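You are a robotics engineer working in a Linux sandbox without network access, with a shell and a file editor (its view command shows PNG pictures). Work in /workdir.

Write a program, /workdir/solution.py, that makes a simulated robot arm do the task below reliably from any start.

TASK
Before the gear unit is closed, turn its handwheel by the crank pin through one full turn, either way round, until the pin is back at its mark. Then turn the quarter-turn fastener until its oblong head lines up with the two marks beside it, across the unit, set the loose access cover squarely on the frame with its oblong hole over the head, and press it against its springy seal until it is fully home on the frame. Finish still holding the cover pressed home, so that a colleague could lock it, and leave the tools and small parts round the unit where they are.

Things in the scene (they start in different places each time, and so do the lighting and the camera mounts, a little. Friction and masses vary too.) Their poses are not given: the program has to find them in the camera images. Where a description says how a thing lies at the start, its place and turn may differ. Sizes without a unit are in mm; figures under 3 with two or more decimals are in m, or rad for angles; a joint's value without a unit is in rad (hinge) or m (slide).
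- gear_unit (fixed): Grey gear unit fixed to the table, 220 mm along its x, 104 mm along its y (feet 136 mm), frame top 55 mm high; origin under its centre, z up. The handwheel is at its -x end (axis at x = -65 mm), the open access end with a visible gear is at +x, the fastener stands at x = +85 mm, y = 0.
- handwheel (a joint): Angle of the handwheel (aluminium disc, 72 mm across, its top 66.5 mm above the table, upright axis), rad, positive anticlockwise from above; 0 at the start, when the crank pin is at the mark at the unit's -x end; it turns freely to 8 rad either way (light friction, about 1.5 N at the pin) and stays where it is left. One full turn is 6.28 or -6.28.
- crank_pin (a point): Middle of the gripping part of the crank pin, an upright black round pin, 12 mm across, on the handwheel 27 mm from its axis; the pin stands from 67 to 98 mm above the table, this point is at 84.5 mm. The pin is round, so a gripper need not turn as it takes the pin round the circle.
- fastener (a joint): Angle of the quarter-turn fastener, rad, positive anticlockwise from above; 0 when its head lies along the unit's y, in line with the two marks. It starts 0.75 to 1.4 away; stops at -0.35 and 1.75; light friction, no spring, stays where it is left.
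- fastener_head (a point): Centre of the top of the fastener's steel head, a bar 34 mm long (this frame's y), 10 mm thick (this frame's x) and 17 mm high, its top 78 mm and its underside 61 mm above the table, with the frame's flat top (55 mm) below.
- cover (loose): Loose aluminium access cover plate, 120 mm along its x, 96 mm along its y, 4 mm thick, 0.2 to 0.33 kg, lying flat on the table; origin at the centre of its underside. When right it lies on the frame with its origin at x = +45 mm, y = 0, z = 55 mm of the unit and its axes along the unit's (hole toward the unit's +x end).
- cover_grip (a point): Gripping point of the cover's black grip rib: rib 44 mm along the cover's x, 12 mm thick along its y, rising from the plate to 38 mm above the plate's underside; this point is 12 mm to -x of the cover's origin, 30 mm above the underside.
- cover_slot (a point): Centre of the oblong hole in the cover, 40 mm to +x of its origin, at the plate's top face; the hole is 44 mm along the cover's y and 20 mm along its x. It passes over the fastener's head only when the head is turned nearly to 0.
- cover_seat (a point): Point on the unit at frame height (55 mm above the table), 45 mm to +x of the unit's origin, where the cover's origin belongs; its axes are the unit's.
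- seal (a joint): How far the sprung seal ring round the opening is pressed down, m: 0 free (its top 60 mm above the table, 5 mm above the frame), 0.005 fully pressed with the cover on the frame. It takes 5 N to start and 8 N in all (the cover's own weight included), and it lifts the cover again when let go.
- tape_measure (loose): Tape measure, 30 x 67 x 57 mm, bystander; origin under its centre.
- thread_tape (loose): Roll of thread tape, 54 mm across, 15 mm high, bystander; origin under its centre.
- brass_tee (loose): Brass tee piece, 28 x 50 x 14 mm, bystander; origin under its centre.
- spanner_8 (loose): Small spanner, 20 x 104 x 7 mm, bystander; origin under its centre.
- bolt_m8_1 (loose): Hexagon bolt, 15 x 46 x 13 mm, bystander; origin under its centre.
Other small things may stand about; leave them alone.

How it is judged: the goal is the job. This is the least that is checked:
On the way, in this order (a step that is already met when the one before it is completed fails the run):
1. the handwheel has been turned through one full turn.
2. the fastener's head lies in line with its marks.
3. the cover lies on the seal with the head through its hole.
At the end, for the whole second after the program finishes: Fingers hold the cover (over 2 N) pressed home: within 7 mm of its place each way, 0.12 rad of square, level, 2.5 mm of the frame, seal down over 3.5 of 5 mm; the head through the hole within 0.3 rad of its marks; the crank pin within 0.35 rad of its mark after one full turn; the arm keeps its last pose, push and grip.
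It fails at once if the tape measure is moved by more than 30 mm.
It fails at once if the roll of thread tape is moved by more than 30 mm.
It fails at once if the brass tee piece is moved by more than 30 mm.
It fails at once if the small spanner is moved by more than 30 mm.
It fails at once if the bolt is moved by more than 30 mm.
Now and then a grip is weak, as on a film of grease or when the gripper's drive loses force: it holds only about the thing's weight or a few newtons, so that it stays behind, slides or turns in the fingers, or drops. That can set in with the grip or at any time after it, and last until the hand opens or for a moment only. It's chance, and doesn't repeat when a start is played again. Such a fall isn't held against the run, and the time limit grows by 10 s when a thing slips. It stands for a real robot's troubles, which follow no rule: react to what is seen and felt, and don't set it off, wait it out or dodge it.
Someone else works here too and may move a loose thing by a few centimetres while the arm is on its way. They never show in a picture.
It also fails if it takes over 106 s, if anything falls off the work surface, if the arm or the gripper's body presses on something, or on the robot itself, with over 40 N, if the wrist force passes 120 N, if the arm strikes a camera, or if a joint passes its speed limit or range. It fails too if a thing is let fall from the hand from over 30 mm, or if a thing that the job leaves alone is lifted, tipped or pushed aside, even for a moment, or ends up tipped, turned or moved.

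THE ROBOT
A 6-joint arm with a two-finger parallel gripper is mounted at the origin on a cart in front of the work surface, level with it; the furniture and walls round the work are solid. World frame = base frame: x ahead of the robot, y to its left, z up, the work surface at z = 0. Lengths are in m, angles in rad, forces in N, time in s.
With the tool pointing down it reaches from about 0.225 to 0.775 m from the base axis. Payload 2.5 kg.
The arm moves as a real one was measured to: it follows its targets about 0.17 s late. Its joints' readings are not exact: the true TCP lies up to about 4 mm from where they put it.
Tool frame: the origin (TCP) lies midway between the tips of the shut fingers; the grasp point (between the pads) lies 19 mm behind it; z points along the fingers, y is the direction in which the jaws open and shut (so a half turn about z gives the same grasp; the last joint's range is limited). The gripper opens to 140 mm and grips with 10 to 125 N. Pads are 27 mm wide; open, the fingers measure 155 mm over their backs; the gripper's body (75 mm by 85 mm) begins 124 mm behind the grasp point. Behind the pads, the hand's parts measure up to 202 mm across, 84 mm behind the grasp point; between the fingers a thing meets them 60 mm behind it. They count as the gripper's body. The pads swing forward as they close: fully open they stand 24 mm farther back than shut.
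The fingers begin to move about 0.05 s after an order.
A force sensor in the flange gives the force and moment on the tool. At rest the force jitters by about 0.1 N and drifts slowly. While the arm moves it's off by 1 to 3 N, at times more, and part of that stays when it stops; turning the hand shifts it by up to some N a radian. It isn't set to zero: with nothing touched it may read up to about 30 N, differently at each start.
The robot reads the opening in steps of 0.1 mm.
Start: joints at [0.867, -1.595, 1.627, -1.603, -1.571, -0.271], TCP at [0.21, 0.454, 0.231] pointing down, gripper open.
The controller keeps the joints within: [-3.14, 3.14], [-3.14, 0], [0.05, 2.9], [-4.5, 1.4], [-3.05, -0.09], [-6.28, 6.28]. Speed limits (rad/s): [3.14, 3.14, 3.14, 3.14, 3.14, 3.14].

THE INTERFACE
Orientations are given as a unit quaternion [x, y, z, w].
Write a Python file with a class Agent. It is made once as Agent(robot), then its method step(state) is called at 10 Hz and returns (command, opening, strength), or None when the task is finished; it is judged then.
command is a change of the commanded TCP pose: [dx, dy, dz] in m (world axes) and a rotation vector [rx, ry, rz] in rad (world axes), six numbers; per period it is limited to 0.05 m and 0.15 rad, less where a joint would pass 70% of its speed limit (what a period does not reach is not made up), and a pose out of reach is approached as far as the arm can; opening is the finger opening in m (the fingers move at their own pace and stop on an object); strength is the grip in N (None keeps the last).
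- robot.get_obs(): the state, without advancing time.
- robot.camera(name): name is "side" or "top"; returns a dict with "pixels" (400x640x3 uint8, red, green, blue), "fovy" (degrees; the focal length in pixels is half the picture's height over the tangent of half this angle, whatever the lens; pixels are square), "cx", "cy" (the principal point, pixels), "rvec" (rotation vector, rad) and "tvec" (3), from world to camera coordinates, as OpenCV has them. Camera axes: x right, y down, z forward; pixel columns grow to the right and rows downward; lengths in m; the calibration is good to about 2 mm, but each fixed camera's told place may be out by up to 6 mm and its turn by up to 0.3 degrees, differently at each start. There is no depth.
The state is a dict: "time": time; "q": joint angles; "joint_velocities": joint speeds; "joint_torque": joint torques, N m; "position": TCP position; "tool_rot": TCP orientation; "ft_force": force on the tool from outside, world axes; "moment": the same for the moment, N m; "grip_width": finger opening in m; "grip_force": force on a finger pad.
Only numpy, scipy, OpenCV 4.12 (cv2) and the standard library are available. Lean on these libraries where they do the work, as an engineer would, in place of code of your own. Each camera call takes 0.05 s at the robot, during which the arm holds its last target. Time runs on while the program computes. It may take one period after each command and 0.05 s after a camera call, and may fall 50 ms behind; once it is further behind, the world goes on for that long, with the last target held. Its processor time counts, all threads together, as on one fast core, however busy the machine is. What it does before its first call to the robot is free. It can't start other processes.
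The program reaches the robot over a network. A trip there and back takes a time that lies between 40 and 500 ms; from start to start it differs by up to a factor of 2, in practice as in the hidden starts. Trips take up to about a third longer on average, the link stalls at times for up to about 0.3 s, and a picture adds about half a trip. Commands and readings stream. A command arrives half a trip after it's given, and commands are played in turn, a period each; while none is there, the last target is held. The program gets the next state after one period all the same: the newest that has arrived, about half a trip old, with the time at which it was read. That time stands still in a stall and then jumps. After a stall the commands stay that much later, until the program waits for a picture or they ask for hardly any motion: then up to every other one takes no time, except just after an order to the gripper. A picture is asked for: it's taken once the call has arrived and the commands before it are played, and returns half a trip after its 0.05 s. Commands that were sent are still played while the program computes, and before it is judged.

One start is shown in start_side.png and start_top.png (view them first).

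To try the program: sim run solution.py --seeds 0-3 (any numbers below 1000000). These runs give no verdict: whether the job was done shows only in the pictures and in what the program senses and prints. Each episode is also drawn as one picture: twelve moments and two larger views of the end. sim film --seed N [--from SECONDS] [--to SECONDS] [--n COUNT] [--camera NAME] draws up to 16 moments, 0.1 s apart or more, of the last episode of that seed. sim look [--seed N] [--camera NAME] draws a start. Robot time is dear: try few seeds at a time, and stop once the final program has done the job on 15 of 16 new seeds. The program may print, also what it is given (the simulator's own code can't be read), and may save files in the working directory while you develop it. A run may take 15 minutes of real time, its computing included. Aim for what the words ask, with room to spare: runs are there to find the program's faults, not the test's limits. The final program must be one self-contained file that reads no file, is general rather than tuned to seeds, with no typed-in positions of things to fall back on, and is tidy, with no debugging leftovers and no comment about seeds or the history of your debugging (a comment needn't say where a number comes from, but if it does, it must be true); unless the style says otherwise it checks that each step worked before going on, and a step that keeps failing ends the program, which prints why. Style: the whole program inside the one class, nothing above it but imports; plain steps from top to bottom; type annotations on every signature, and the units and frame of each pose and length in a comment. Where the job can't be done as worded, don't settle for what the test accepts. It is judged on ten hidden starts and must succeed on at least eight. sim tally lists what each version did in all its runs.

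View /workdir/start_side.png

View /workdir/start_top.png

```bash
cd /workdir; ls -la; sim --help; sim run --help; sim look --help; sim film --help; nproc; python3 -V
```

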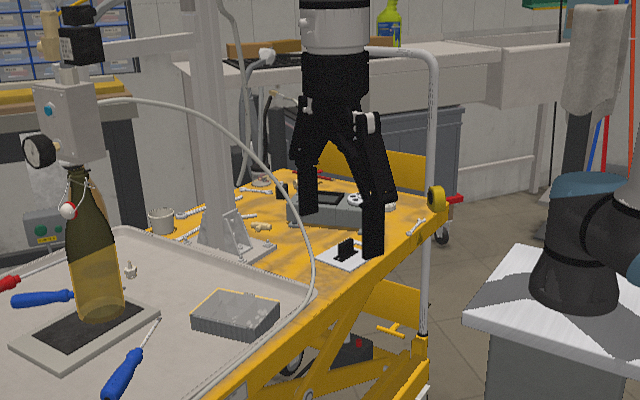

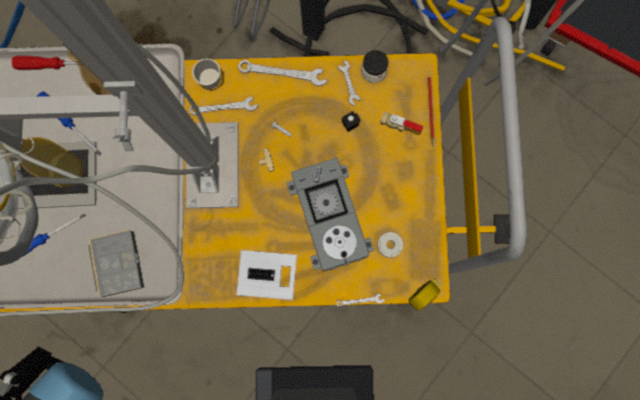

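```text
total 864
drwxr-xr-x  3 agent agent   4096 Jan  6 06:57 .
drwxr-xr-x 23 root  root    4096 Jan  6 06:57 ..
drwxr-xr-x  2 agent agent   4096 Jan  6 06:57 pics
-rw-r--r--  1 agent agent 451425 Jan  1  1970 start_side.png
-rw-r--r--  1 agent agent 417567 Jan  1  1970 start_top.png
usage: sim [-h] {run,look,film,tally} ...

positional arguments:
  {run,look,film,tally}

options:
  -h, --help            show this help message and exit
usage: sim run [-h] [--seeds SEEDS] [--film] program

positional arguments:
  program

options:
  -h, --help     show this help message and exit
  --seeds SEEDS
  --film
usage: sim look [-h] [--seed SEED] [--camera CAMERA]

options:
  -h, --help       show this help message and exit
  --seed SEED
  --camera CAMERA
usage: sim film [-h] [--seed SEED] [--from START] [--to STOP] [--n N]
                [--camera CAMERA]

options:
  -h, --help       show this help message and exit
  --seed SEED
  --from START
  --to STOP
  --n N
  --camera CAMERA
4
Python 3.13.15
```

```bash
cd /workdir; for s in 1 2 3; do sim look --seed $s; done; ls pics; sim tally
mkdir -p data
cat > grab.py <<'E'
import numpy as np, cv2, pickle, os, time
class Agent:
    def __init__(self, robot):
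        self.r=robot
    def step(self,s):
        d={n:self.r.camera(n) for n in ('top','side')}
        d['s']=s
        k=len(os.listdir('/workdir/data'))
        pickle.dump(d,open(f'/workdir/data/g{k}.pkl','wb'))
        print(k,s)
        for n in ('top','side'):
            print({a:b for a,b in d[n].items() if a!='pixels'})
        return None
E
time sim run grab.py --seeds 0-1
```

```text
picture: /workdir/pics/look_1.png
picture: /workdir/pics/look_2.png
picture: /workdir/pics/look_3.png
look_1.png
look_2.png
look_3.png
no runs yet
seed 0: ran (1.92 s)
  peaks (forces smoothed over 0.04 s; joint_speed as a share of its limit): {'wrist_N': 0.02, 'joint_speed': 0.0}
  printed:
    1 {'time': 0.0, 'q': array([ 0.8667  , -1.5945  ,  1.6272  , -1.6035  , -1.5708  , -0.271308]), 'joint_velocities': array([ 3.54457508e-04, -3.11463892e-04, -7.14306763e-04,  2.56235250e-04,
           -2.50783548e-05, -1.28386361e-04]), 'joint_torque': array([ 3.28765973e-02, -2.26617492e+01, -2.37013429e+01, -2.68083572e+00,
           -1.63743086e-02,  1.60160650e-02]), 'position': array([0.20970485, 0.45390784, 0.23119886]), 'tool_rot': array([8.42438031e-01, 5.38793248e-01, 2.29452847e-06, 1.21711009e-06]), 'ft_force': array([ 3.23529288,  5.62669748, -9.38698347]), 'moment': array([ 0.13398952, -0.17917062, -0.05992558]), 'grip_force': 0.0, 'grip_width': 0.14003000000000002}
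    {'fovy': 34.534216027015276, 'cx': 318.92390621875586, 'cy': 201.61230168714815, 'rvec': array([ 2.15278046, -2.14680888,  0.15249965]), 'tvec': array([-0.0181958 ,  0.5802958 ,  1.31253899])}
    {'fovy': 39.53929107401388, 'cx': 325.6064575862955, 'cy': 194.91610651073844, 'rvec': array([ 0.66066087, -2.22035658,  1.56046146]), 'tvec': array([0.43792863, 0.18115414, 1.03242838])}
seed 1: ran (1.68 s)
  peaks (forces smoothed over 0.04 s; joint_speed as a share of its limit): {'wrist_N': 0.02, 'joint_speed': 0.0}
  printed:
    0 {'time': 0.0, 'q': array([ 0.8667  , -1.5945  ,  1.6272  , -1.6035  , -1.5708  , -0.271296]), 'joint_velocities': array([-1.85861646e-04,  6.94234286e-05, -5.99066002e-04,  5.48905522e-04,
            1.47846119e-03,  5.53372329e-04]), 'joint_torque': array([  0.04155713, -22.71424033, -23.68153093,  -2.67489104,
             0.02785975,   0.037281  ]), 'position': array([0.20970485, 0.45390784, 0.23119886]), 'tool_rot': array([8.42441264e-01, 5.38788193e-01, 2.29453577e-06, 1.21709632e-06]), 'ft_force': array([ 0.67448199, -5.78585158, -2.43194005]), 'moment': array([-0.04782617,  0.03153954, -0.06776876]), 'grip_force': 0.0, 'grip_width': 0.14003000000000002}
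    {'fovy': 34.534216027015276, 'cx': 318.92390621875586, 'cy': 201.61230168714815, 'rvec': array([ 2.1440189 , -2.18502056,  0.13084933]), 'tvec': array([-0.02359602,  0.54767474,  1.3218221 ])}
    {'fovy': 39.53929107401388, 'cx': 325.6064575862955, 'cy': 194.91610651073844, 'rvec': array([ 0.65654007, -2.25445575,  1.55098522]), 'tvec': array([0.43579572, 0.18210147, 1.04750091])}
2 run

real	0m12.104s
user	0m0.052s
sys	0m0.008s
```

View /workdir/pics/look_1.png

View /workdir/pics/look_2.png

View /workdir/pics/look_3.png

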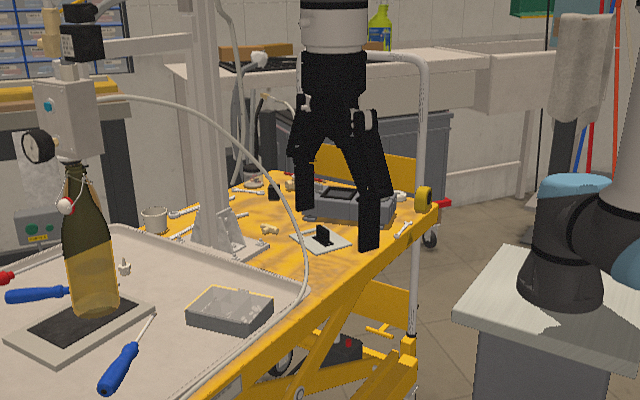

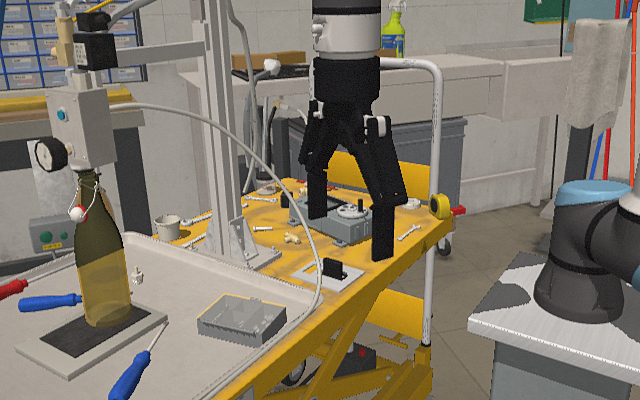

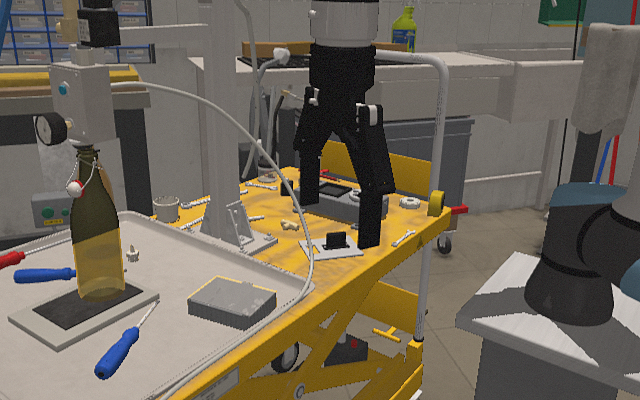

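```bash
cd /workdir; cat > grab.py <<'E'
import numpy as np, cv2, pickle, os, time
class Agent:
    def __init__(self, robot):
        self.r=robot
    def step(self,s):
        d={n:self.r.camera(n) for n in ('top','side')}
        d['s']=s
        k=int(abs(d['top']['tvec'][0])*1e9)%1000000
        pickle.dump(d,open(f'/workdir/data/h{k}.pkl','wb'))
        print('KEY',k)
        return None
E
sim run grab.py --seeds 2-15 > g.log; python3 - <<'E'
import re,os
t=open('g.log').read()
for s,k in re.findall(r'seed (\d+):.*?KEY (\d+)',t,re.S): os.rename(f'data/h{k}.pkl',f'data/s{s}.pkl')
os.rename('data/g1.pkl','data/s0.pkl');os.rename('data/g0.pkl','data/s1.pkl')
import pickle,cv2,numpy as np
ims=[]
for s in range(16):
    d=pickle.load(open(f'data/s{s}.pkl','rb'))
    ims.append(cv2.resize(d['top']['pixels'][40:320,170:460,::-1],None,fx=1.6,fy=1.6,interpolation=cv2.INTER_CUBIC))
    for n in ('top','side'):
        R=cv2.Rodrigues(d[n]['rvec'])[0]; print(s,n,(-R.T@d[n]['tvec']).round(3),end=' ')
    print()
cv2.imwrite('m.png',np.vstack([np.hstack(ims[i*4:i*4+4]) for i in range(4)]))
E
grep ran g.log
```

View /workdir/m.png

```text
0 top [ 0.392 -0.014  1.381] 0 side [-0.149  0.998  0.523] 
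1 top [ 0.392 -0.025  1.376] 1 side [-0.132  1.003  0.546] 
2 top [ 0.378 -0.033  1.405] 2 side [-0.127  0.998  0.541] 
3 top [ 0.393 -0.033  1.4  ] 3 side [-0.15   0.995  0.538] 
4 top [ 0.394 -0.027  1.373] 4 side [-0.143  1.004  0.546] 
5 top [ 0.368 -0.027  1.403] 5 side [-0.121  0.992  0.532] 
6 top [ 0.376 -0.045  1.404] 6 side [-0.146  0.993  0.547] 
7 top [ 0.393 -0.016  1.373] 7 side [-0.148  0.979  0.517] 
8 top [ 0.367 -0.02   1.395] 8 side [-0.121  1.006  0.54 ] 
9 top [ 0.366 -0.031  1.4  ] 9 side [-0.131  0.978  0.529] 
10 top [ 0.381 -0.03   1.407] 10 side [-0.135  1.018  0.522] 
11 top [ 0.369 -0.028  1.374] 11 side [-0.144  0.995  0.528] 
12 top [ 0.373 -0.034  1.406] 12 side [-0.126  0.986  0.542] 
13 top [ 0.392 -0.041  1.383] 13 side [-0.122  0.98   0.527] 
14 top [ 0.368 -0.031  1.374] 14 side [-0.116  1.012  0.527] 
15 top [ 0.372 -0.042  1.373] 15 side [-0.117  0.981  0.54 ] 
seed 2: ran (1.71 s)
seed 3: ran (1.67 s)
seed 4: ran (1.68 s)
seed 5: ran (1.72 s)
seed 6: ran (1.9 s)
seed 7: ran (1.7 s)
seed 8: ran (1.72 s)
seed 9: ran (1.92 s)
seed 10: ran (1.87 s)
seed 11: ran (1.92 s)
seed 12: ran (1.79 s)
seed 13: ran (1.72 s)
seed 14: ran (1.82 s)
seed 15: ran (1.77 s)
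```

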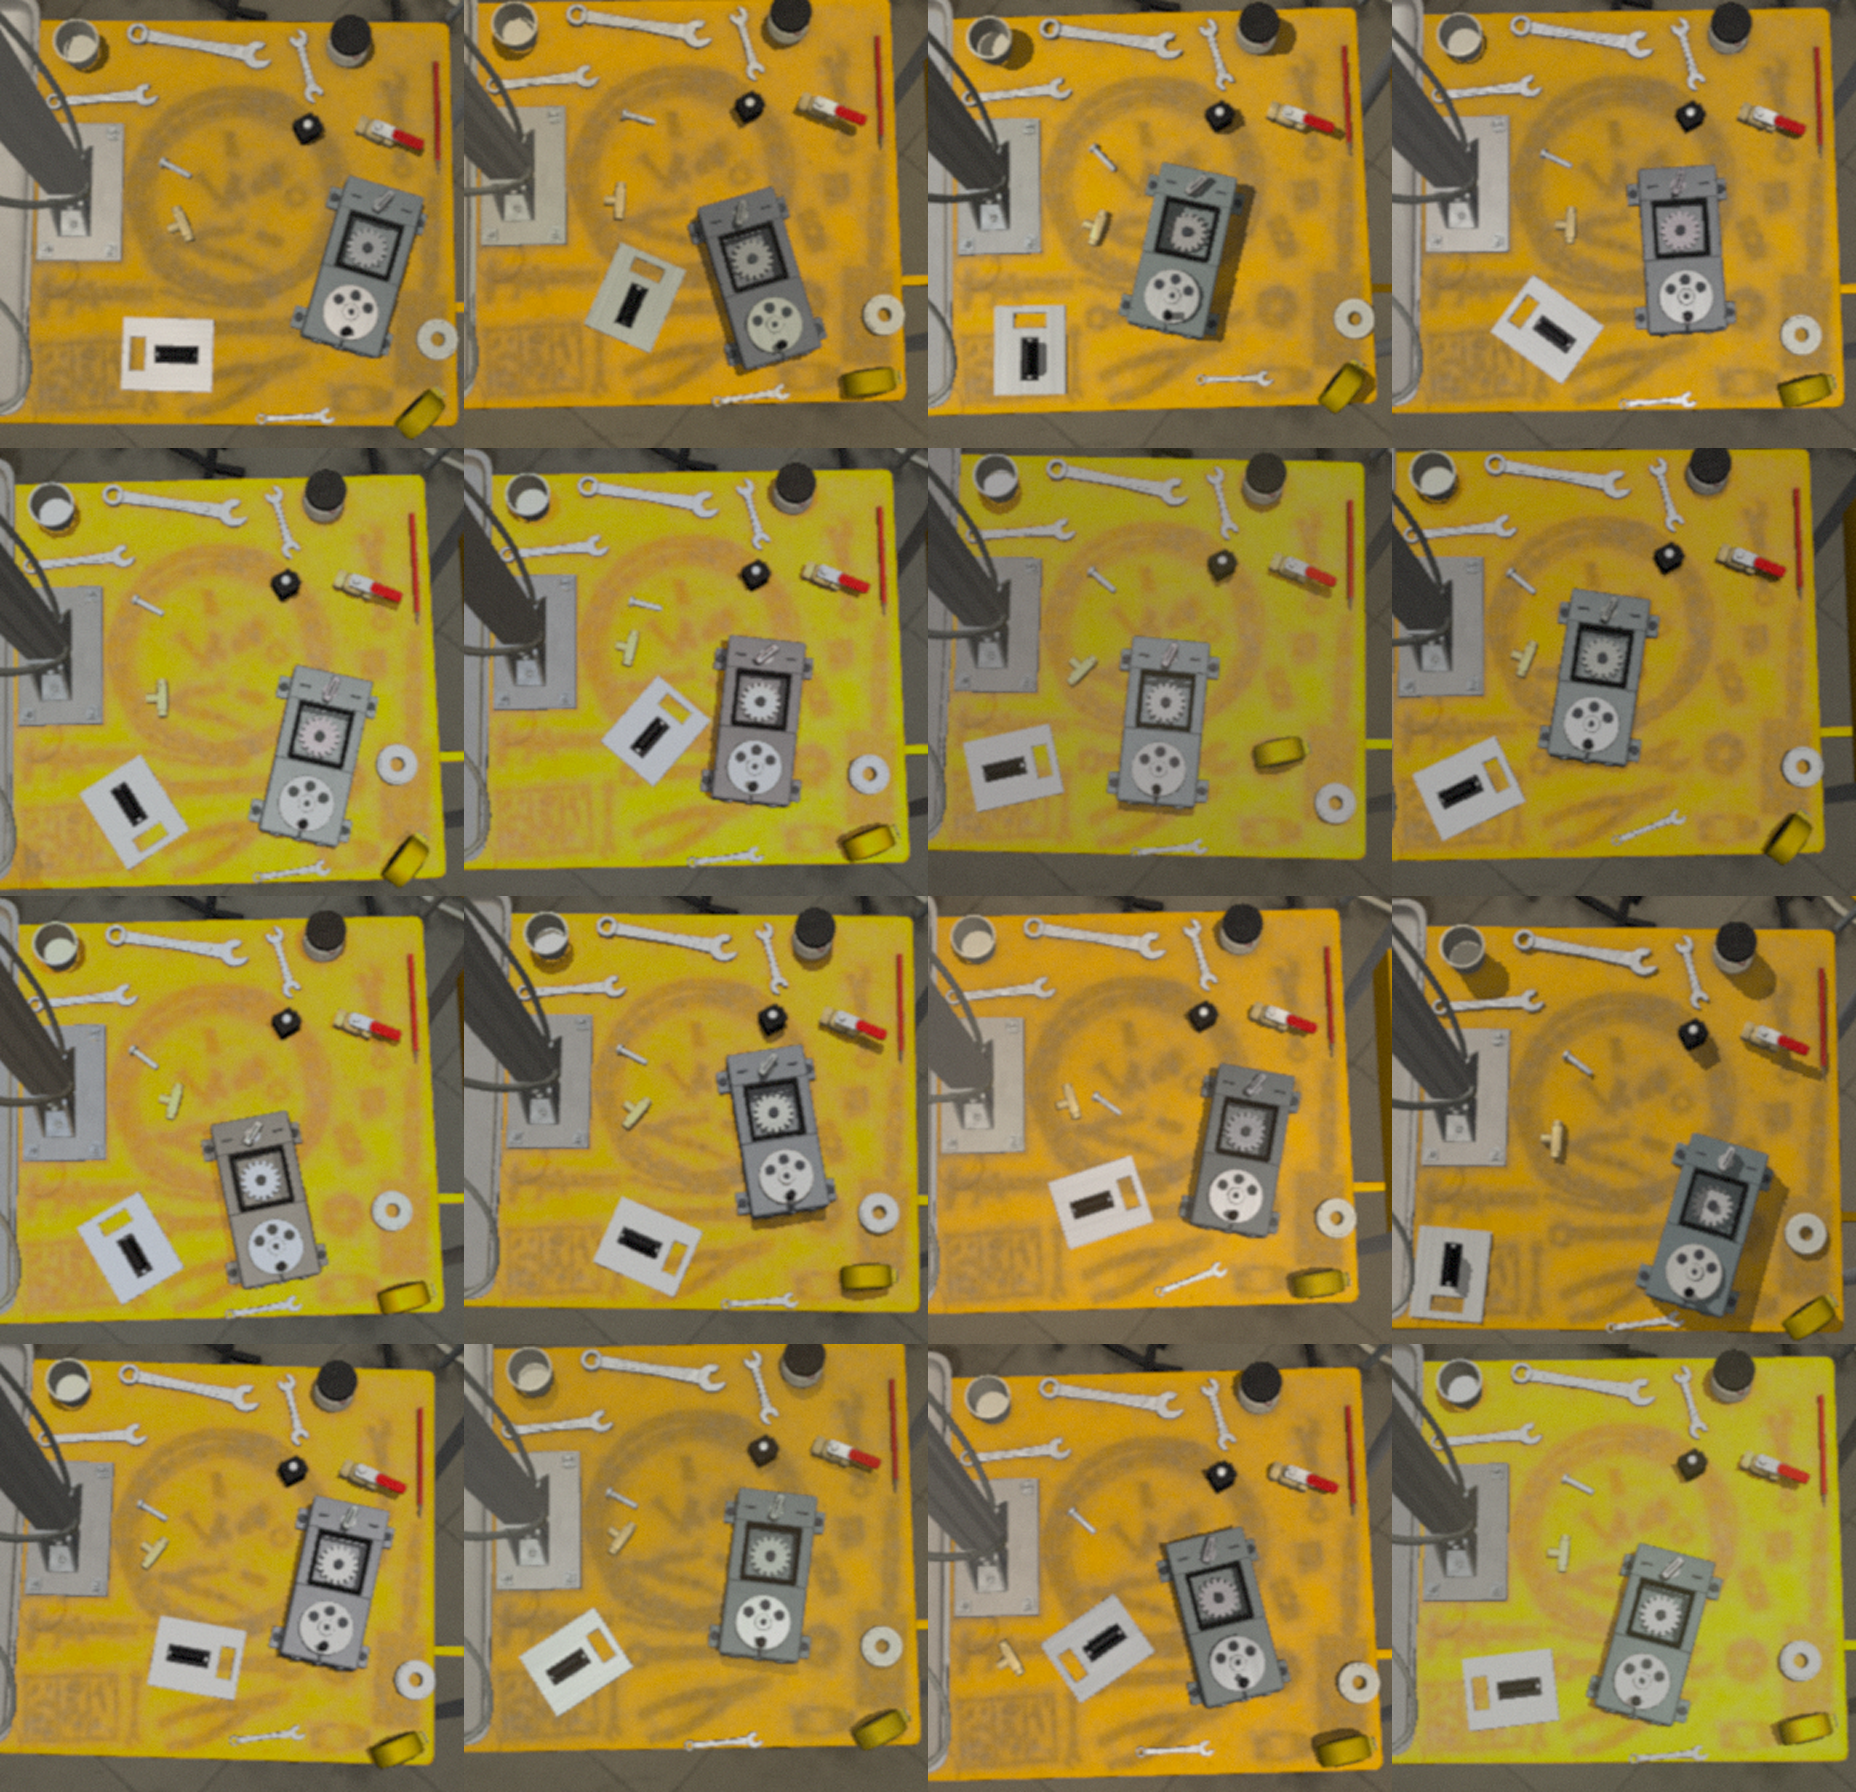

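```bash
cd /workdir; cat > dev.py <<'E'
import pickle,cv2,numpy as np
def load(s): return pickle.load(open(f'data/s{s}.pkl','rb'))
def proj(c,P):
    R=cv2.Rodrigues(c['rvec'])[0]; X=P@R.T+c['tvec']; f=200/np.tan(np.radians(c['fovy'])/2)
    return X[...,:2]/X[...,2:]*f+[c['cx'],c['cy']]
def rect(c,pose,z,hx,hy,res,interp=cv2.INTER_CUBIC):
    u,v=np.meshgrid(np.arange(-hx,hx+res/2,res),np.arange(hy,-hy-res/2,-res))
    cs,sn=np.cos(pose[2]),np.sin(pose[2])
    P=np.stack([pose[0]+cs*u-sn*v,pose[1]+sn*u+cs*v,z+0*u],-1)
    m=proj(c,P).astype('f4'); return cv2.remap(c['pixels'],m[...,0],m[...,1],interp)
def coarse(c,draw,z,half):
    b=rect(c,(.5,0,0),z,.3,.4,.002)[...,2].astype('f4')
    n=int(half/.002); T=np.zeros((2*n+1,2*n+1),'f4'); draw(T,n)
    best=(-1,)
    for a in np.arange(0,360,4):
        t=cv2.warpAffine(T,cv2.getRotationMatrix2D((n,n),float(a),1),T.shape)
        _,v,_,l=cv2.minMaxLoc(cv2.matchTemplate(b,t,cv2.TM_CCOEFF_NORMED))
        if v>best[0]: best=(v,.2+(l[0]+n)*.002,.4-(l[1]+n)*.002,np.radians(a))
    return best
def box(T,n,x0,x1,y,v): T[n-y//2:n+y//2+1,n+x0//2:n+x1//2+1]=v
def dunit(T,n):
    box(T,n,-110,110,52,.55); cv2.circle(T,(n-32,n),18,1,-1); box(T,n,-14,62,38,.1); box(T,n,-6,54,30,.6)
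def dcover(T,n):
    box(T,n,-60,60,48,1); box(T,n,30,50,22,0); box(T,n,-38,14,10,0)
E
python3 - <<'E'
from dev import *
U=[];C=[];PU=[];PC=[]
for s in range(16):
    c=load(s)['top']; u=coarse(c,dunit,.058,.125); v=coarse(c,dcover,.004,.08); print(s,np.round(u,3),np.round(v,3))
    U.append(rect(c,u[1:],.06,.13,.08,.0004)); C.append(rect(c,v[1:],.004,.08,.08,.0004));PU.append(u[1:]);PC.append(v[1:])
pickle.dump((PU,PC),open('data/poses.pkl','wb'))
def avg(L):
    g=lambda a:a[...,2].astype('f4'); out=[]
    for a in L:
        W=np.eye(2,3,dtype='f4'); _,W=cv2.findTransformECC(g(L[3]),g(a),W,cv2.MOTION_EUCLIDEAN)
        out.append(cv2.warpAffine(a,W,a.shape[1::-1],flags=cv2.INTER_LINEAR|cv2.WARP_INVERSE_MAP))
    return np.mean(out,0).astype('u1')
rows=[np.hstack([avg(U),avg(C)])]+[np.hstack([U[i],C[i]]) for i in (2,6,11)]
cv2.imwrite('m.png',np.vstack(rows)[...,::-1])
cv2.imwrite('m2.png',np.vstack([np.hstack([cv2.resize(load(s)['side']['pixels'][160:300,250:450,::-1],None,fx=4,fy=4,interpolation=cv2.INTER_CUBIC) for s in p]) for p in((0,2),(7,11))]))
E
```

View /workdir/m.png

View /workdir/m2.png

```text
0 [ 0.778  0.572 -0.178  6.004] [0.965 0.458 0.078 1.536]
1 [ 0.784  0.52  -0.108  0.279] [0.949 0.5   0.058 5.864]
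2 [ 0.826  0.576 -0.05   6.004] [0.919 0.45  0.162 0.   ]
3 [ 0.85   0.574 -0.098  0.07 ] [0.961 0.472 0.086 0.908]
4 [ 0.774  0.518 -0.136  6.004] [0.958 0.454 0.104 3.7  ]
5 [ 0.671  0.552 -0.108  6.144] [0.946 0.546 0.032 5.585]
6 [ 0.853  0.54  -0.036  6.213] [0.957 0.476 0.168 4.957]
7 [ 0.836  0.598 -0.012  6.144] [0.958 0.456 0.162 5.166]
8 [ 0.834  0.514 -0.074  0.14 ] [0.951 0.458 0.11  0.489]
9 [ 0.821  0.608 -0.112  0.14 ] [0.954 0.452 0.06  4.328]
10 [ 0.798  0.568 -0.152  6.074] [0.964 0.506 0.042 5.027]
11 [ 0.791  0.492 -0.126  6.004] [0.754 0.426 0.21  3.072]
12 [ 0.811  0.602 -0.164  6.074] [0.96  0.498 0.02  4.538]
13 [ 0.878  0.59  -0.108  6.144] [0.965 0.484 0.152 5.306]
14 [ 0.775  0.562 -0.1    0.209] [0.945 0.53  0.07  2.164]
15 [ 0.848  0.526 -0.054  6.004] [0.957 0.456 0.14  1.676]
```

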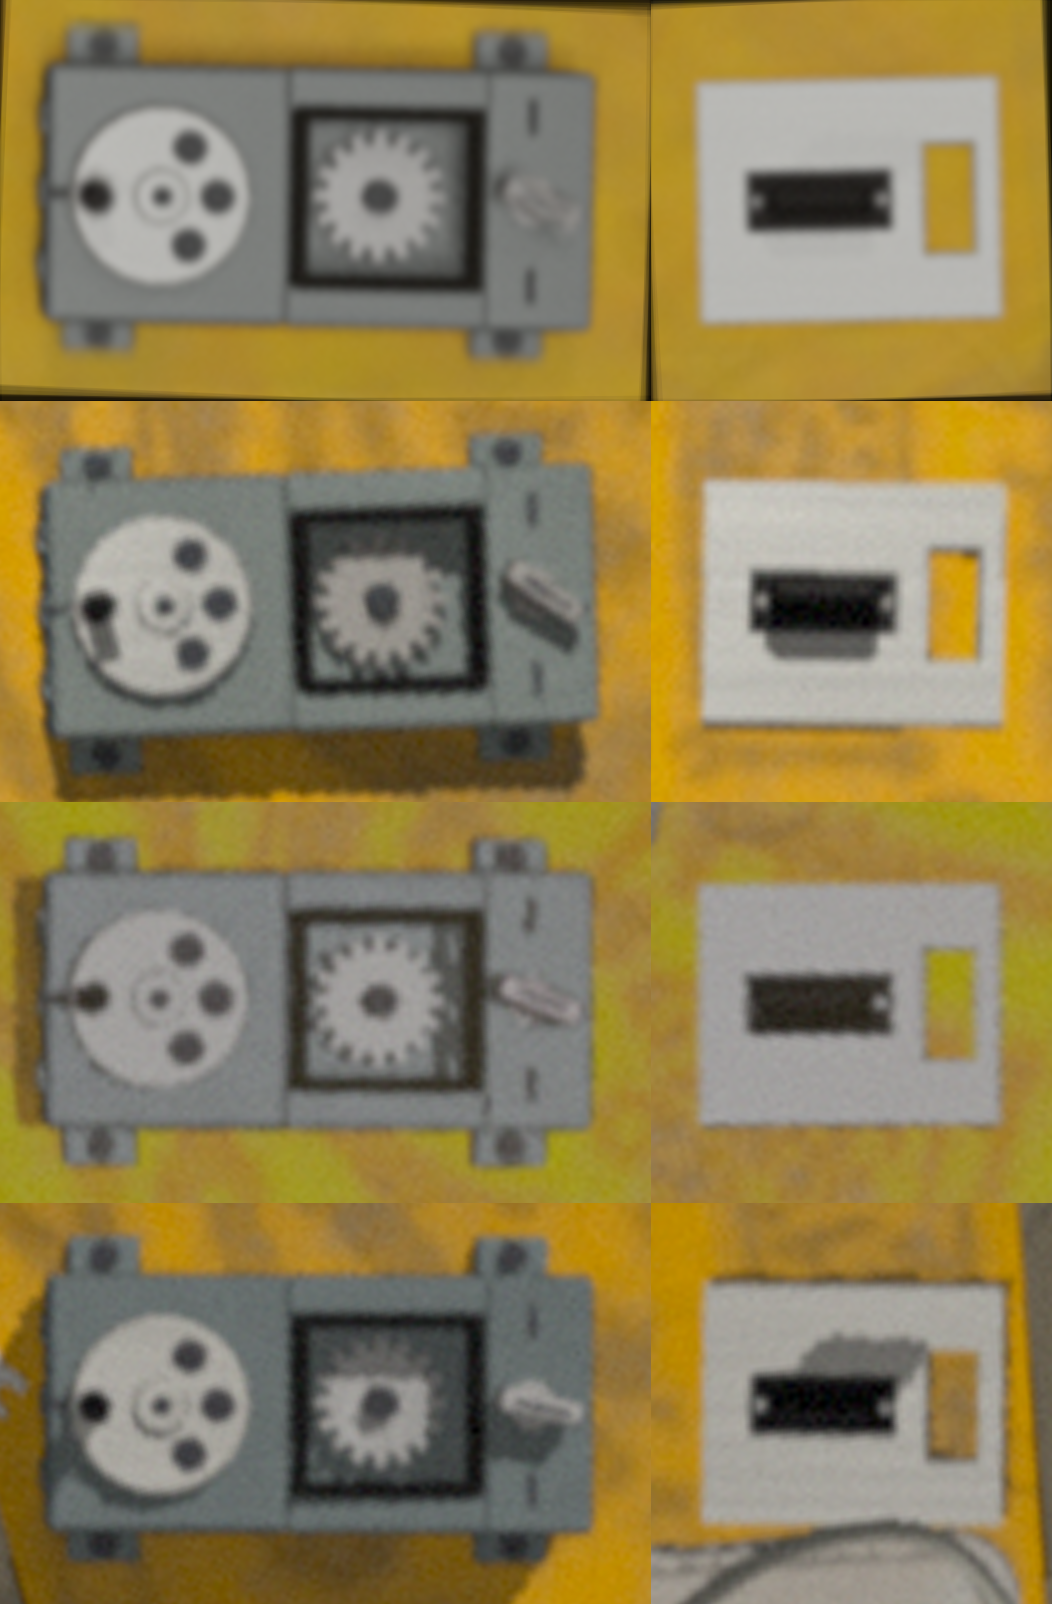

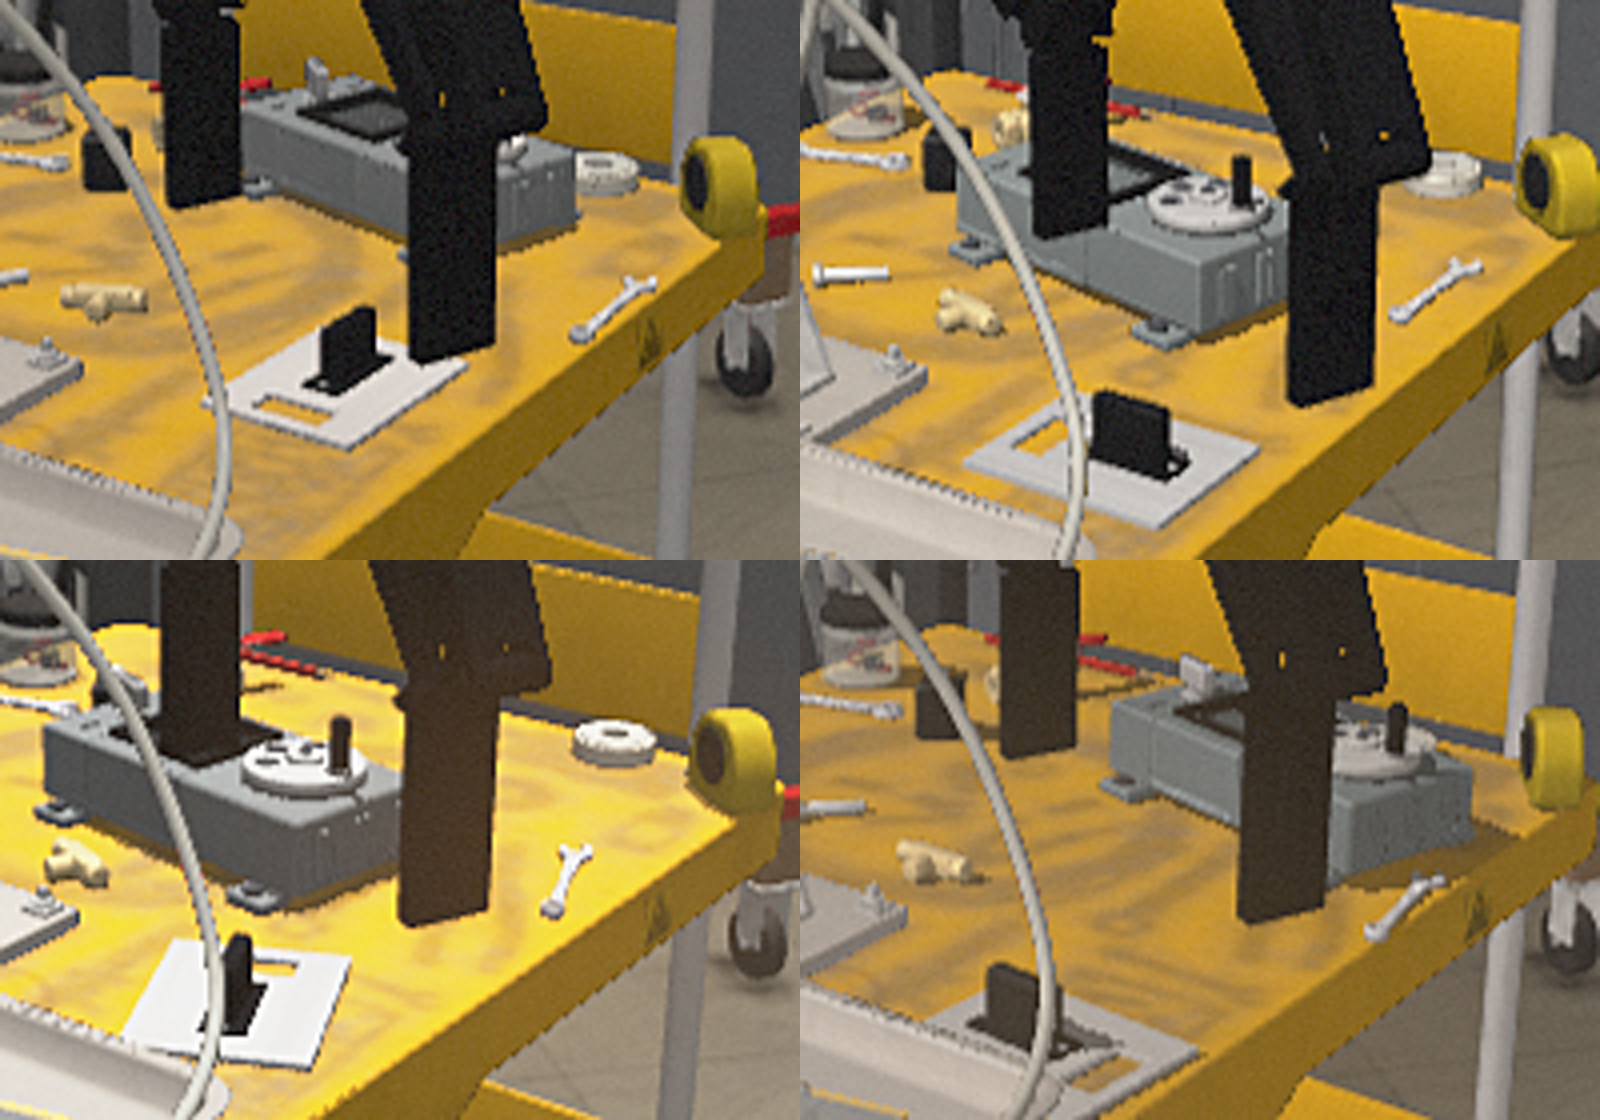

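```bash
cd /workdir; python3 - <<'E'
from dev import *
ref=None
for s in range(16):
    c=load(s)['top']; out=[]
    for i,p in enumerate([(.64,.19,0),(.72,-.235,0)]):
        a=rect(c,p,.005,.09,.035,.001)[...,2].astype('f4') if i==0 else rect(c,p,.005,.05,.06,.001)[...,2].astype('f4')
        if s==0: globals()[f'r{i}']=a[20:-20,20:-20]
        m=cv2.matchTemplate(a,globals()[f'r{i}'],cv2.TM_CCOEFF_NORMED); _,v,_,l=cv2.minMaxLoc(m); out+= [l[0]-20,20-l[1],round(v,2)]
    print(s,out)
d=load(0)
cv2.imwrite('m.png',np.vstack([cv2.resize(d[n]['pixels'][...,::-1],None,fx=2,fy=2,interpolation=cv2.INTER_CUBIC) for n in('top','side')]))
E
```

View /workdir/m.png

```text
0 [0, 0, 1.0, 0, 0, 1.0]
1 [-9, 7, 0.99, -8, 9, 0.64]
2 [1, 2, 0.98, 3, 1, 0.77]
3 [-5, -4, 0.99, -2, -4, 0.76]
4 [-10, 0, 0.98, -11, 3, 0.77]
5 [-5, -1, 0.98, -5, 1, 0.77]
6 [-4, -1, 0.97, -1, -1, 0.68]
7 [-3, 1, 0.98, 1, 2, 0.74]
8 [-5, -2, 0.98, -3, -2, 0.77]
9 [4, 2, 0.98, 3, 3, 0.58]
10 [-4, 2, 0.99, -4, 3, 0.76]
11 [-13, -1, 0.98, -11, 0, 0.56]
12 [-3, 4, 0.99, 11, 9, 0.25]
13 [0, 3, 0.99, 1, 2, 0.76]
14 [-7, 7, 0.98, -4, 7, 0.77]
15 [-6, 4, 0.97, -4, 4, 0.71]
```

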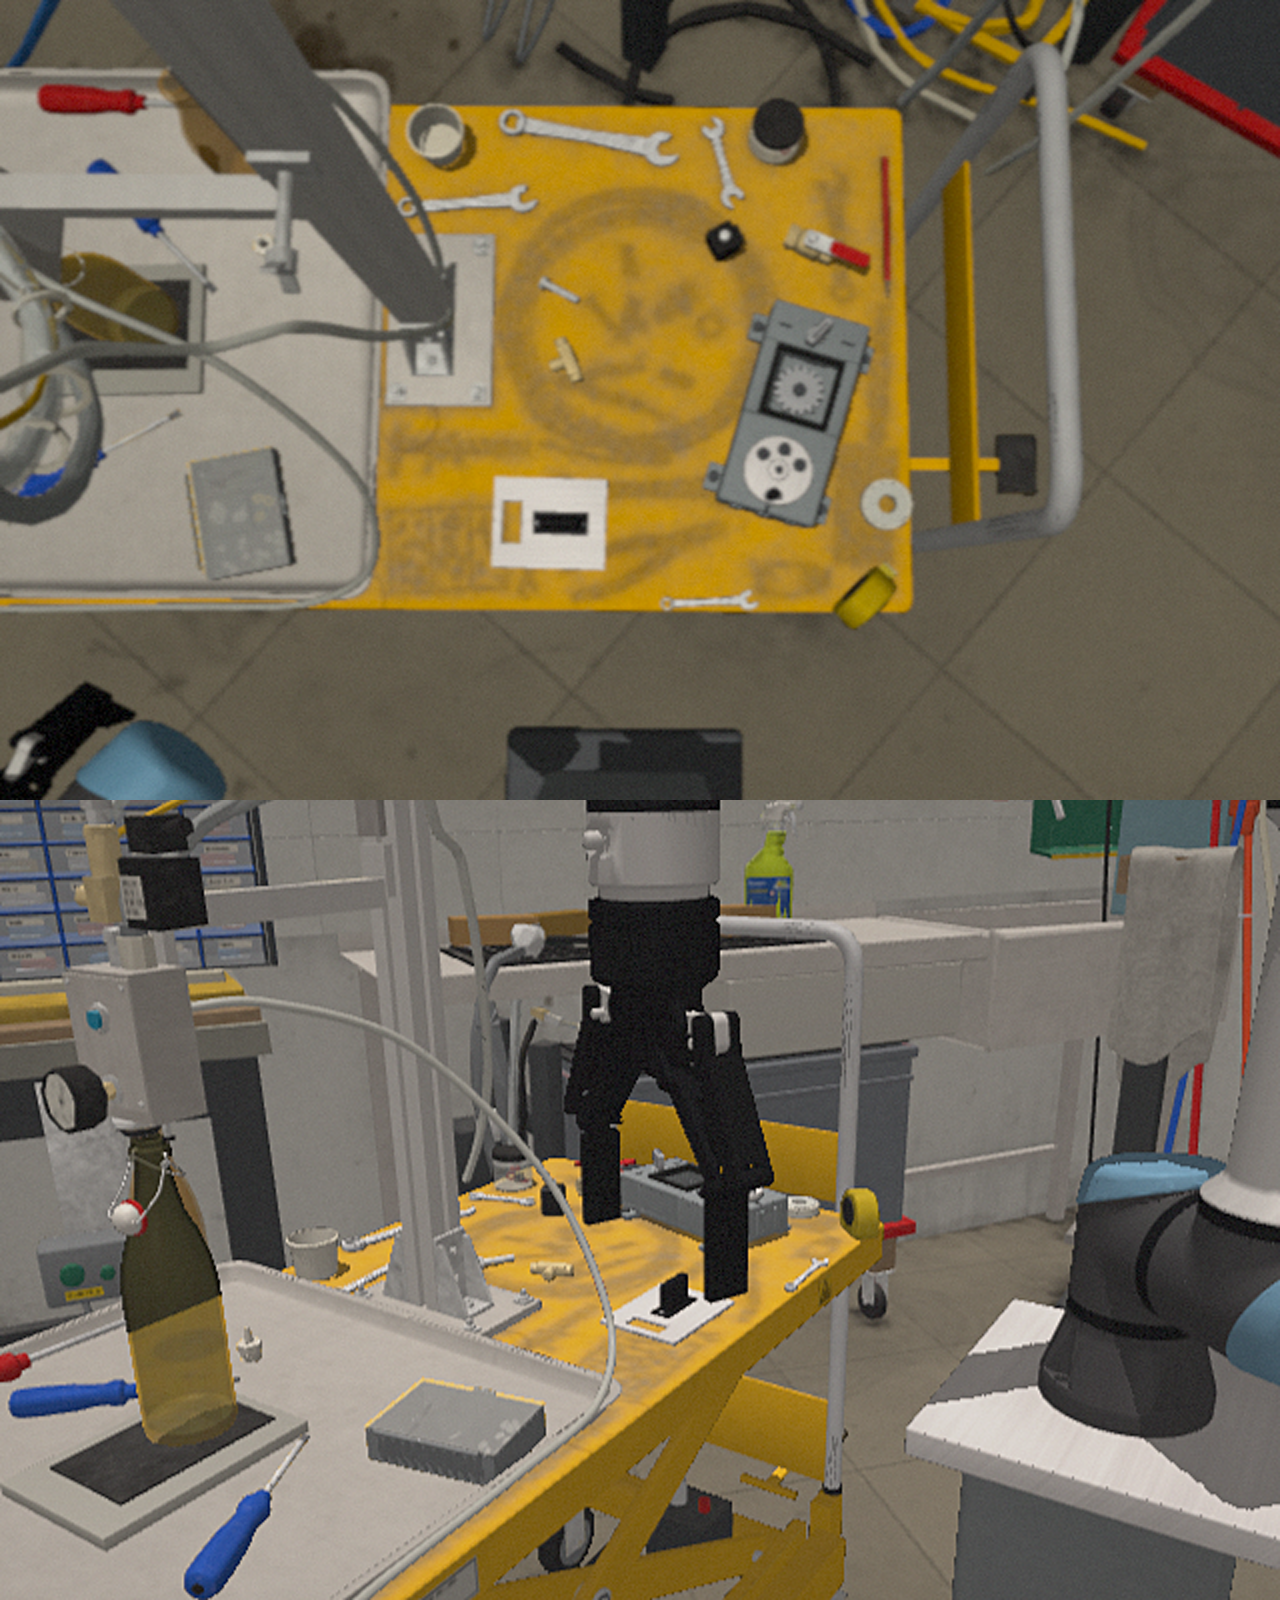

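```bash
cd /workdir; cat > base.py <<'E'
from collections.abc import Callable, Generator
from typing import Any

import cv2
import numpy as np
from scipy.ndimage import map_coordinates
from scipy.optimize import least_squares
from scipy.spatial.transform import Rotation


class Agent:
    def __init__(self, robot: Any) -> None:
        cv2.setNumThreads(1)
        self.robot = robot
        self.plan = self.job()
        self.state = {}
        self.target = np.zeros(4)
        self.opening = 0.05
        self.strength = 10.0

    def step(self, state):
        self.state = state
        command = next(self.plan, None)
        return None if command is None else (command, self.opening, self.strength)

    @staticmethod
    def wrap(a): return (a + np.pi) % (2*np.pi) - np.pi
    @staticmethod
    def place(pose, pts):
        c, s = np.cos(pose[2]), np.sin(pose[2])
        return np.asarray(pts, float) @ np.array([[c, s, 0], [-s, c, 0], [0, 0, 1]]) + [pose[0], pose[1], 0]
    @staticmethod
    def project(cam, pts):
        seen = pts @ cv2.Rodrigues(cam["rvec"])[0].T + cam["tvec"]
        focal = cam["pixels"].shape[0] / 2 / np.tan(np.radians(cam["fovy"]) / 2)
        return seen[..., :2] / seen[..., 2:] * focal + [cam["cx"], cam["cy"]]
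    @staticmethod
    def blue(cam, px):
        return map_coordinates(cam["pixels"][..., 2], [px[..., 1], px[..., 0]], float, order=1, mode="nearest")
    @staticmethod
    def rectangle(x0, x1, hy, z, sign):
        corners = np.array([[x0, -hy, z], [x1, -hy, z], [x1, hy, z], [x0, hy, z], [x0, -hy, z]])
        edges = []
        for a, b in zip(corners, corners[1:]):
            length = np.linalg.norm(b - a)
            along = (b - a) / length
            edges += [[a + along * d, sign * along] for d in np.linspace(0.004, length - 0.004, int(length / 0.003))]
        return np.array(edges)
    def fit_edges(self, cam, edges, to_world, guess, reaches=(3., 2., 1.5)):
        """edges[:,0] points, edges[:,1] directions; seen from above bright is on the left."""
        x = np.array(guess, float)
        for reach in reaches:
            px = self.project(cam, to_world(x, edges[:, 0]))
            along = self.project(cam, to_world(x, edges[:, 0] + 0.001 * edges[:, 1])) - px
            normal = along[:, ::-1] * [-1, 1] / np.linalg.norm(along, axis=1, keepdims=True)
            steps = np.arange(-reach, reach + 0.01, 0.125)
            line = px[:, None] + steps[:, None] * normal[:, None]
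            drop = self.blue(cam, line - 0.75 * normal[:, None]) - self.blue(cam, line + 0.75 * normal[:, None])
            peak = drop.max(axis=1)
            weight = np.maximum(drop - 0.7 * peak[:, None], 0) * (abs(steps - steps[drop.argmax(axis=1), None]) < 1.2) + 1e-9
            found = px + normal * (weight @ steps / weight.sum(axis=1))[:, None]
            clear = peak > 10
            def miss(v):
                return ((self.project(cam, to_world(v, edges[:, 0])) - found) * normal).sum(axis=1) * clear
            x = least_squares(miss, x, loss="cauchy", f_scale=0.3, x_scale="jac", max_nfev=10).x
        return x, float(np.mean(clear & (abs(miss(x)) < 0.6)))

    # motion
    def go(self, goal):
        d = goal - self.target
        self.target = np.array(goal, float)
        yield np.array([d[0], d[1], d[2], 0, 0, d[3]])
    def hold(self, n):
        for _ in range(n):
            yield np.zeros(6)
    def move(self, goal, speed=0.3, turn=1.3):
        start, d = self.target.copy(), np.asarray(goal) - self.target
        n = int(np.ceil(max(np.linalg.norm(d[:3]) / speed, abs(d[3]) / turn, 0.01) * 10 * 1.25)) + 1
        ramp = np.minimum(np.minimum(np.arange(1, n + 1), np.arange(n, 0, -1)), max(n // 5, 1) + 1)
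        for s in np.cumsum(ramp) / ramp.sum():
            yield from self.go(start + s * d)
    def yaw(self):
        x = Rotation.from_quat(self.state["tool_rot"]).apply([1, 0, 0])
        return np.arctan2(x[1], x[0])
E
cat > t1.py <<'E'
from dev import *
import base,time
from base import Agent
Agent.job=lambda s:None
A=Agent(None)
PU,PC=pickle.load(open('data/poses.pkl','rb'))
t=np.linspace(0,2*np.pi,72,endpoint=False); t=t[abs(t-np.pi)>.35]
disc=np.stack([np.c_[-.065+.036*np.cos(t),.036*np.sin(t),.0665+0*t],np.c_[-np.sin(t),np.cos(t),0*t]],1)
cov=np.vstack([A.rectangle(-.06,.06,.048,.004,1),A.rectangle(.03,.05,.022,.004,-1)])
for s in range(16):
    d=load(s);c=d['top']
    seal=A.rectangle(-.0135,.0645,.037,.06,-1)
    E=np.vstack([disc,seal]); t0=time.time()
    u,q=A.fit_edges(c,E,A.place,PU[s]); t1=time.time()-t0
    # free sizes
    def tw(v,p):
        p=p.copy(); m=p[:,2]<.061; p[m,0]=(p[m,0]-.0255)*(1+v[4])+.0255+v[3]; p[m,1]*=1+v[5]; p[~m,:2]=(p[~m,:2]-[-.065,0])*(1+v[6])+[-.065,0]; return A.place(v,p)
    v,_=A.fit_edges(c,E,tw,[*u,0,0,0,0])
    b,qb=A.fit_edges(c,A.rectangle(-.11,.11,.052,.055,1),A.place,u)
    cv,qc=A.fit_edges(c,cov,A.place,PC[s])
    cs,qs=A.fit_edges(d['side'],cov,A.place,cv,(8,5,3,2,1.5))
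    print(s,u.round(4),round(q,2),'seal',np.round([25.5+v[3]*1e3,39*(1+v[4]),37*(1+v[5]),36*(1+v[6])],1),'body',((b-u)*1e3).round(1),round(qb,2),'cov',round(qc,2),((cs-cv)*1e3).round(1),round(qs,2),round(t1,3))
E
python3 t1.py
```

```text
0 [ 0.5714 -0.1788  5.9979] 0.77 seal [26.  39.  36.7 34.7] body [ -0.4   0.6 -13.3] 0.81 cov 0.92 [-16.1  -9.5   3.8] 0.52 0.045
1 [ 0.5206 -0.1051  0.263 ] 0.77 seal [26.  38.9 36.6 34.4] body [-0.8 -1.1  7. ] 0.77 cov 0.93 [ 0.5 -8.1  4.3] 0.83 0.038
2 [ 0.5759 -0.0502  6.0292] 0.85 seal [26.7 39.  37.2 35.1] body [-0.7  0.9  8.7] 0.86 cov 0.78 [-3.5 10.7 -5.1] 0.58 0.027
3 [ 0.573  -0.0975  0.0653] 0.72 seal [26.  39.3 36.7 34.2] body [-0.8  0.1 -5.2] 0.62 cov 0.9 [ 5.7 -1.1 -8. ] 0.7 0.036
4 [ 0.5178 -0.1356  6.0148] 0.71 seal [25.6 38.9 36.3 34.1] body [-1.7  0.3  8.4] 0.5 cov 0.98 [-0.3  8.3 16.2] 0.81 0.037
5 [ 0.5512 -0.1058  6.1489] 0.79 seal [25.6 39.1 36.5 34.6] body [-1.7 -0.4  4. ] 0.65 cov 1.0 [0.3 1.  1.6] 0.85 0.046
6 [ 0.5388 -0.0351  6.2176] 0.72 seal [26.4 39.4 36.7 34.4] body [-1.1 -0.2 -0.3] 0.64 cov 0.99 [  2.5  -0.1 -19.7] 0.73 0.049
7 [ 0.597  -0.0122  6.1343] 0.75 seal [25.9 39.3 36.5 34.5] body [-0.6 -0.  -5.1] 0.63 cov 0.97 [-0.   2.8 -1.1] 0.79 0.035
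8 [ 0.514  -0.0725  0.1706] 0.8 seal [26.2 39.4 36.7 34.9] body [-1.  -0.5  5.8] 0.65 cov 0.78 [  2.8 -10.6  -4.6] 0.76 0.045
9 [ 0.6064 -0.1111  0.1567] 0.78 seal [26.  39.1 36.6 34.5] body [-1.  -0.5  1.4] 0.67 cov 0.96 [-16.1  21.4  -3.4] 0.49 0.034
10 [ 0.5676 -0.1509  6.0651] 0.79 seal [25.7 39.1 36.7 34.6] body [-0.9 -0.4  2.9] 0.69 cov 1.0 [-4.7 12.7  2.1] 0.76 0.038
11 [ 0.4911 -0.1269  5.9973] 0.79 seal [26.1 38.9 37.2 35. ] body [-0.8  1.3  2.9] 0.84 cov 0.94 [ 17.   -1.5 -11.5] 0.52 0.034
12 [ 0.6001 -0.1623  6.0822] 0.79 seal [25.6 39.2 36.7 34.6] body [-0.9 -0.7 10.6] 0.64 cov 0.99 [1.5 1.1 0.5] 0.62 0.033
13 [ 0.5906 -0.1079  6.1476] 0.75 seal [26.1 39.3 36.7 34.6] body [-0.6  0.1 -6. ] 0.77 cov 0.99 [-7.5 -1.6  2.4] 0.88 0.048
14 [ 0.5622 -0.098   0.2357] 0.77 seal [26.  39.2 36.7 34.6] body [ -0.9   0.1 -11. ] 0.8 cov 0.91 [ 4.  -0.7 -5. ] 0.86 0.037
15 [ 0.5255 -0.053   6.0252] 0.78 seal [26.1 39.4 36.6 34.6] body [-1.   0.2 -7.5] 0.63 cov 1.0 [-5.8  4.2 -0.4] 0.88 0.033
```

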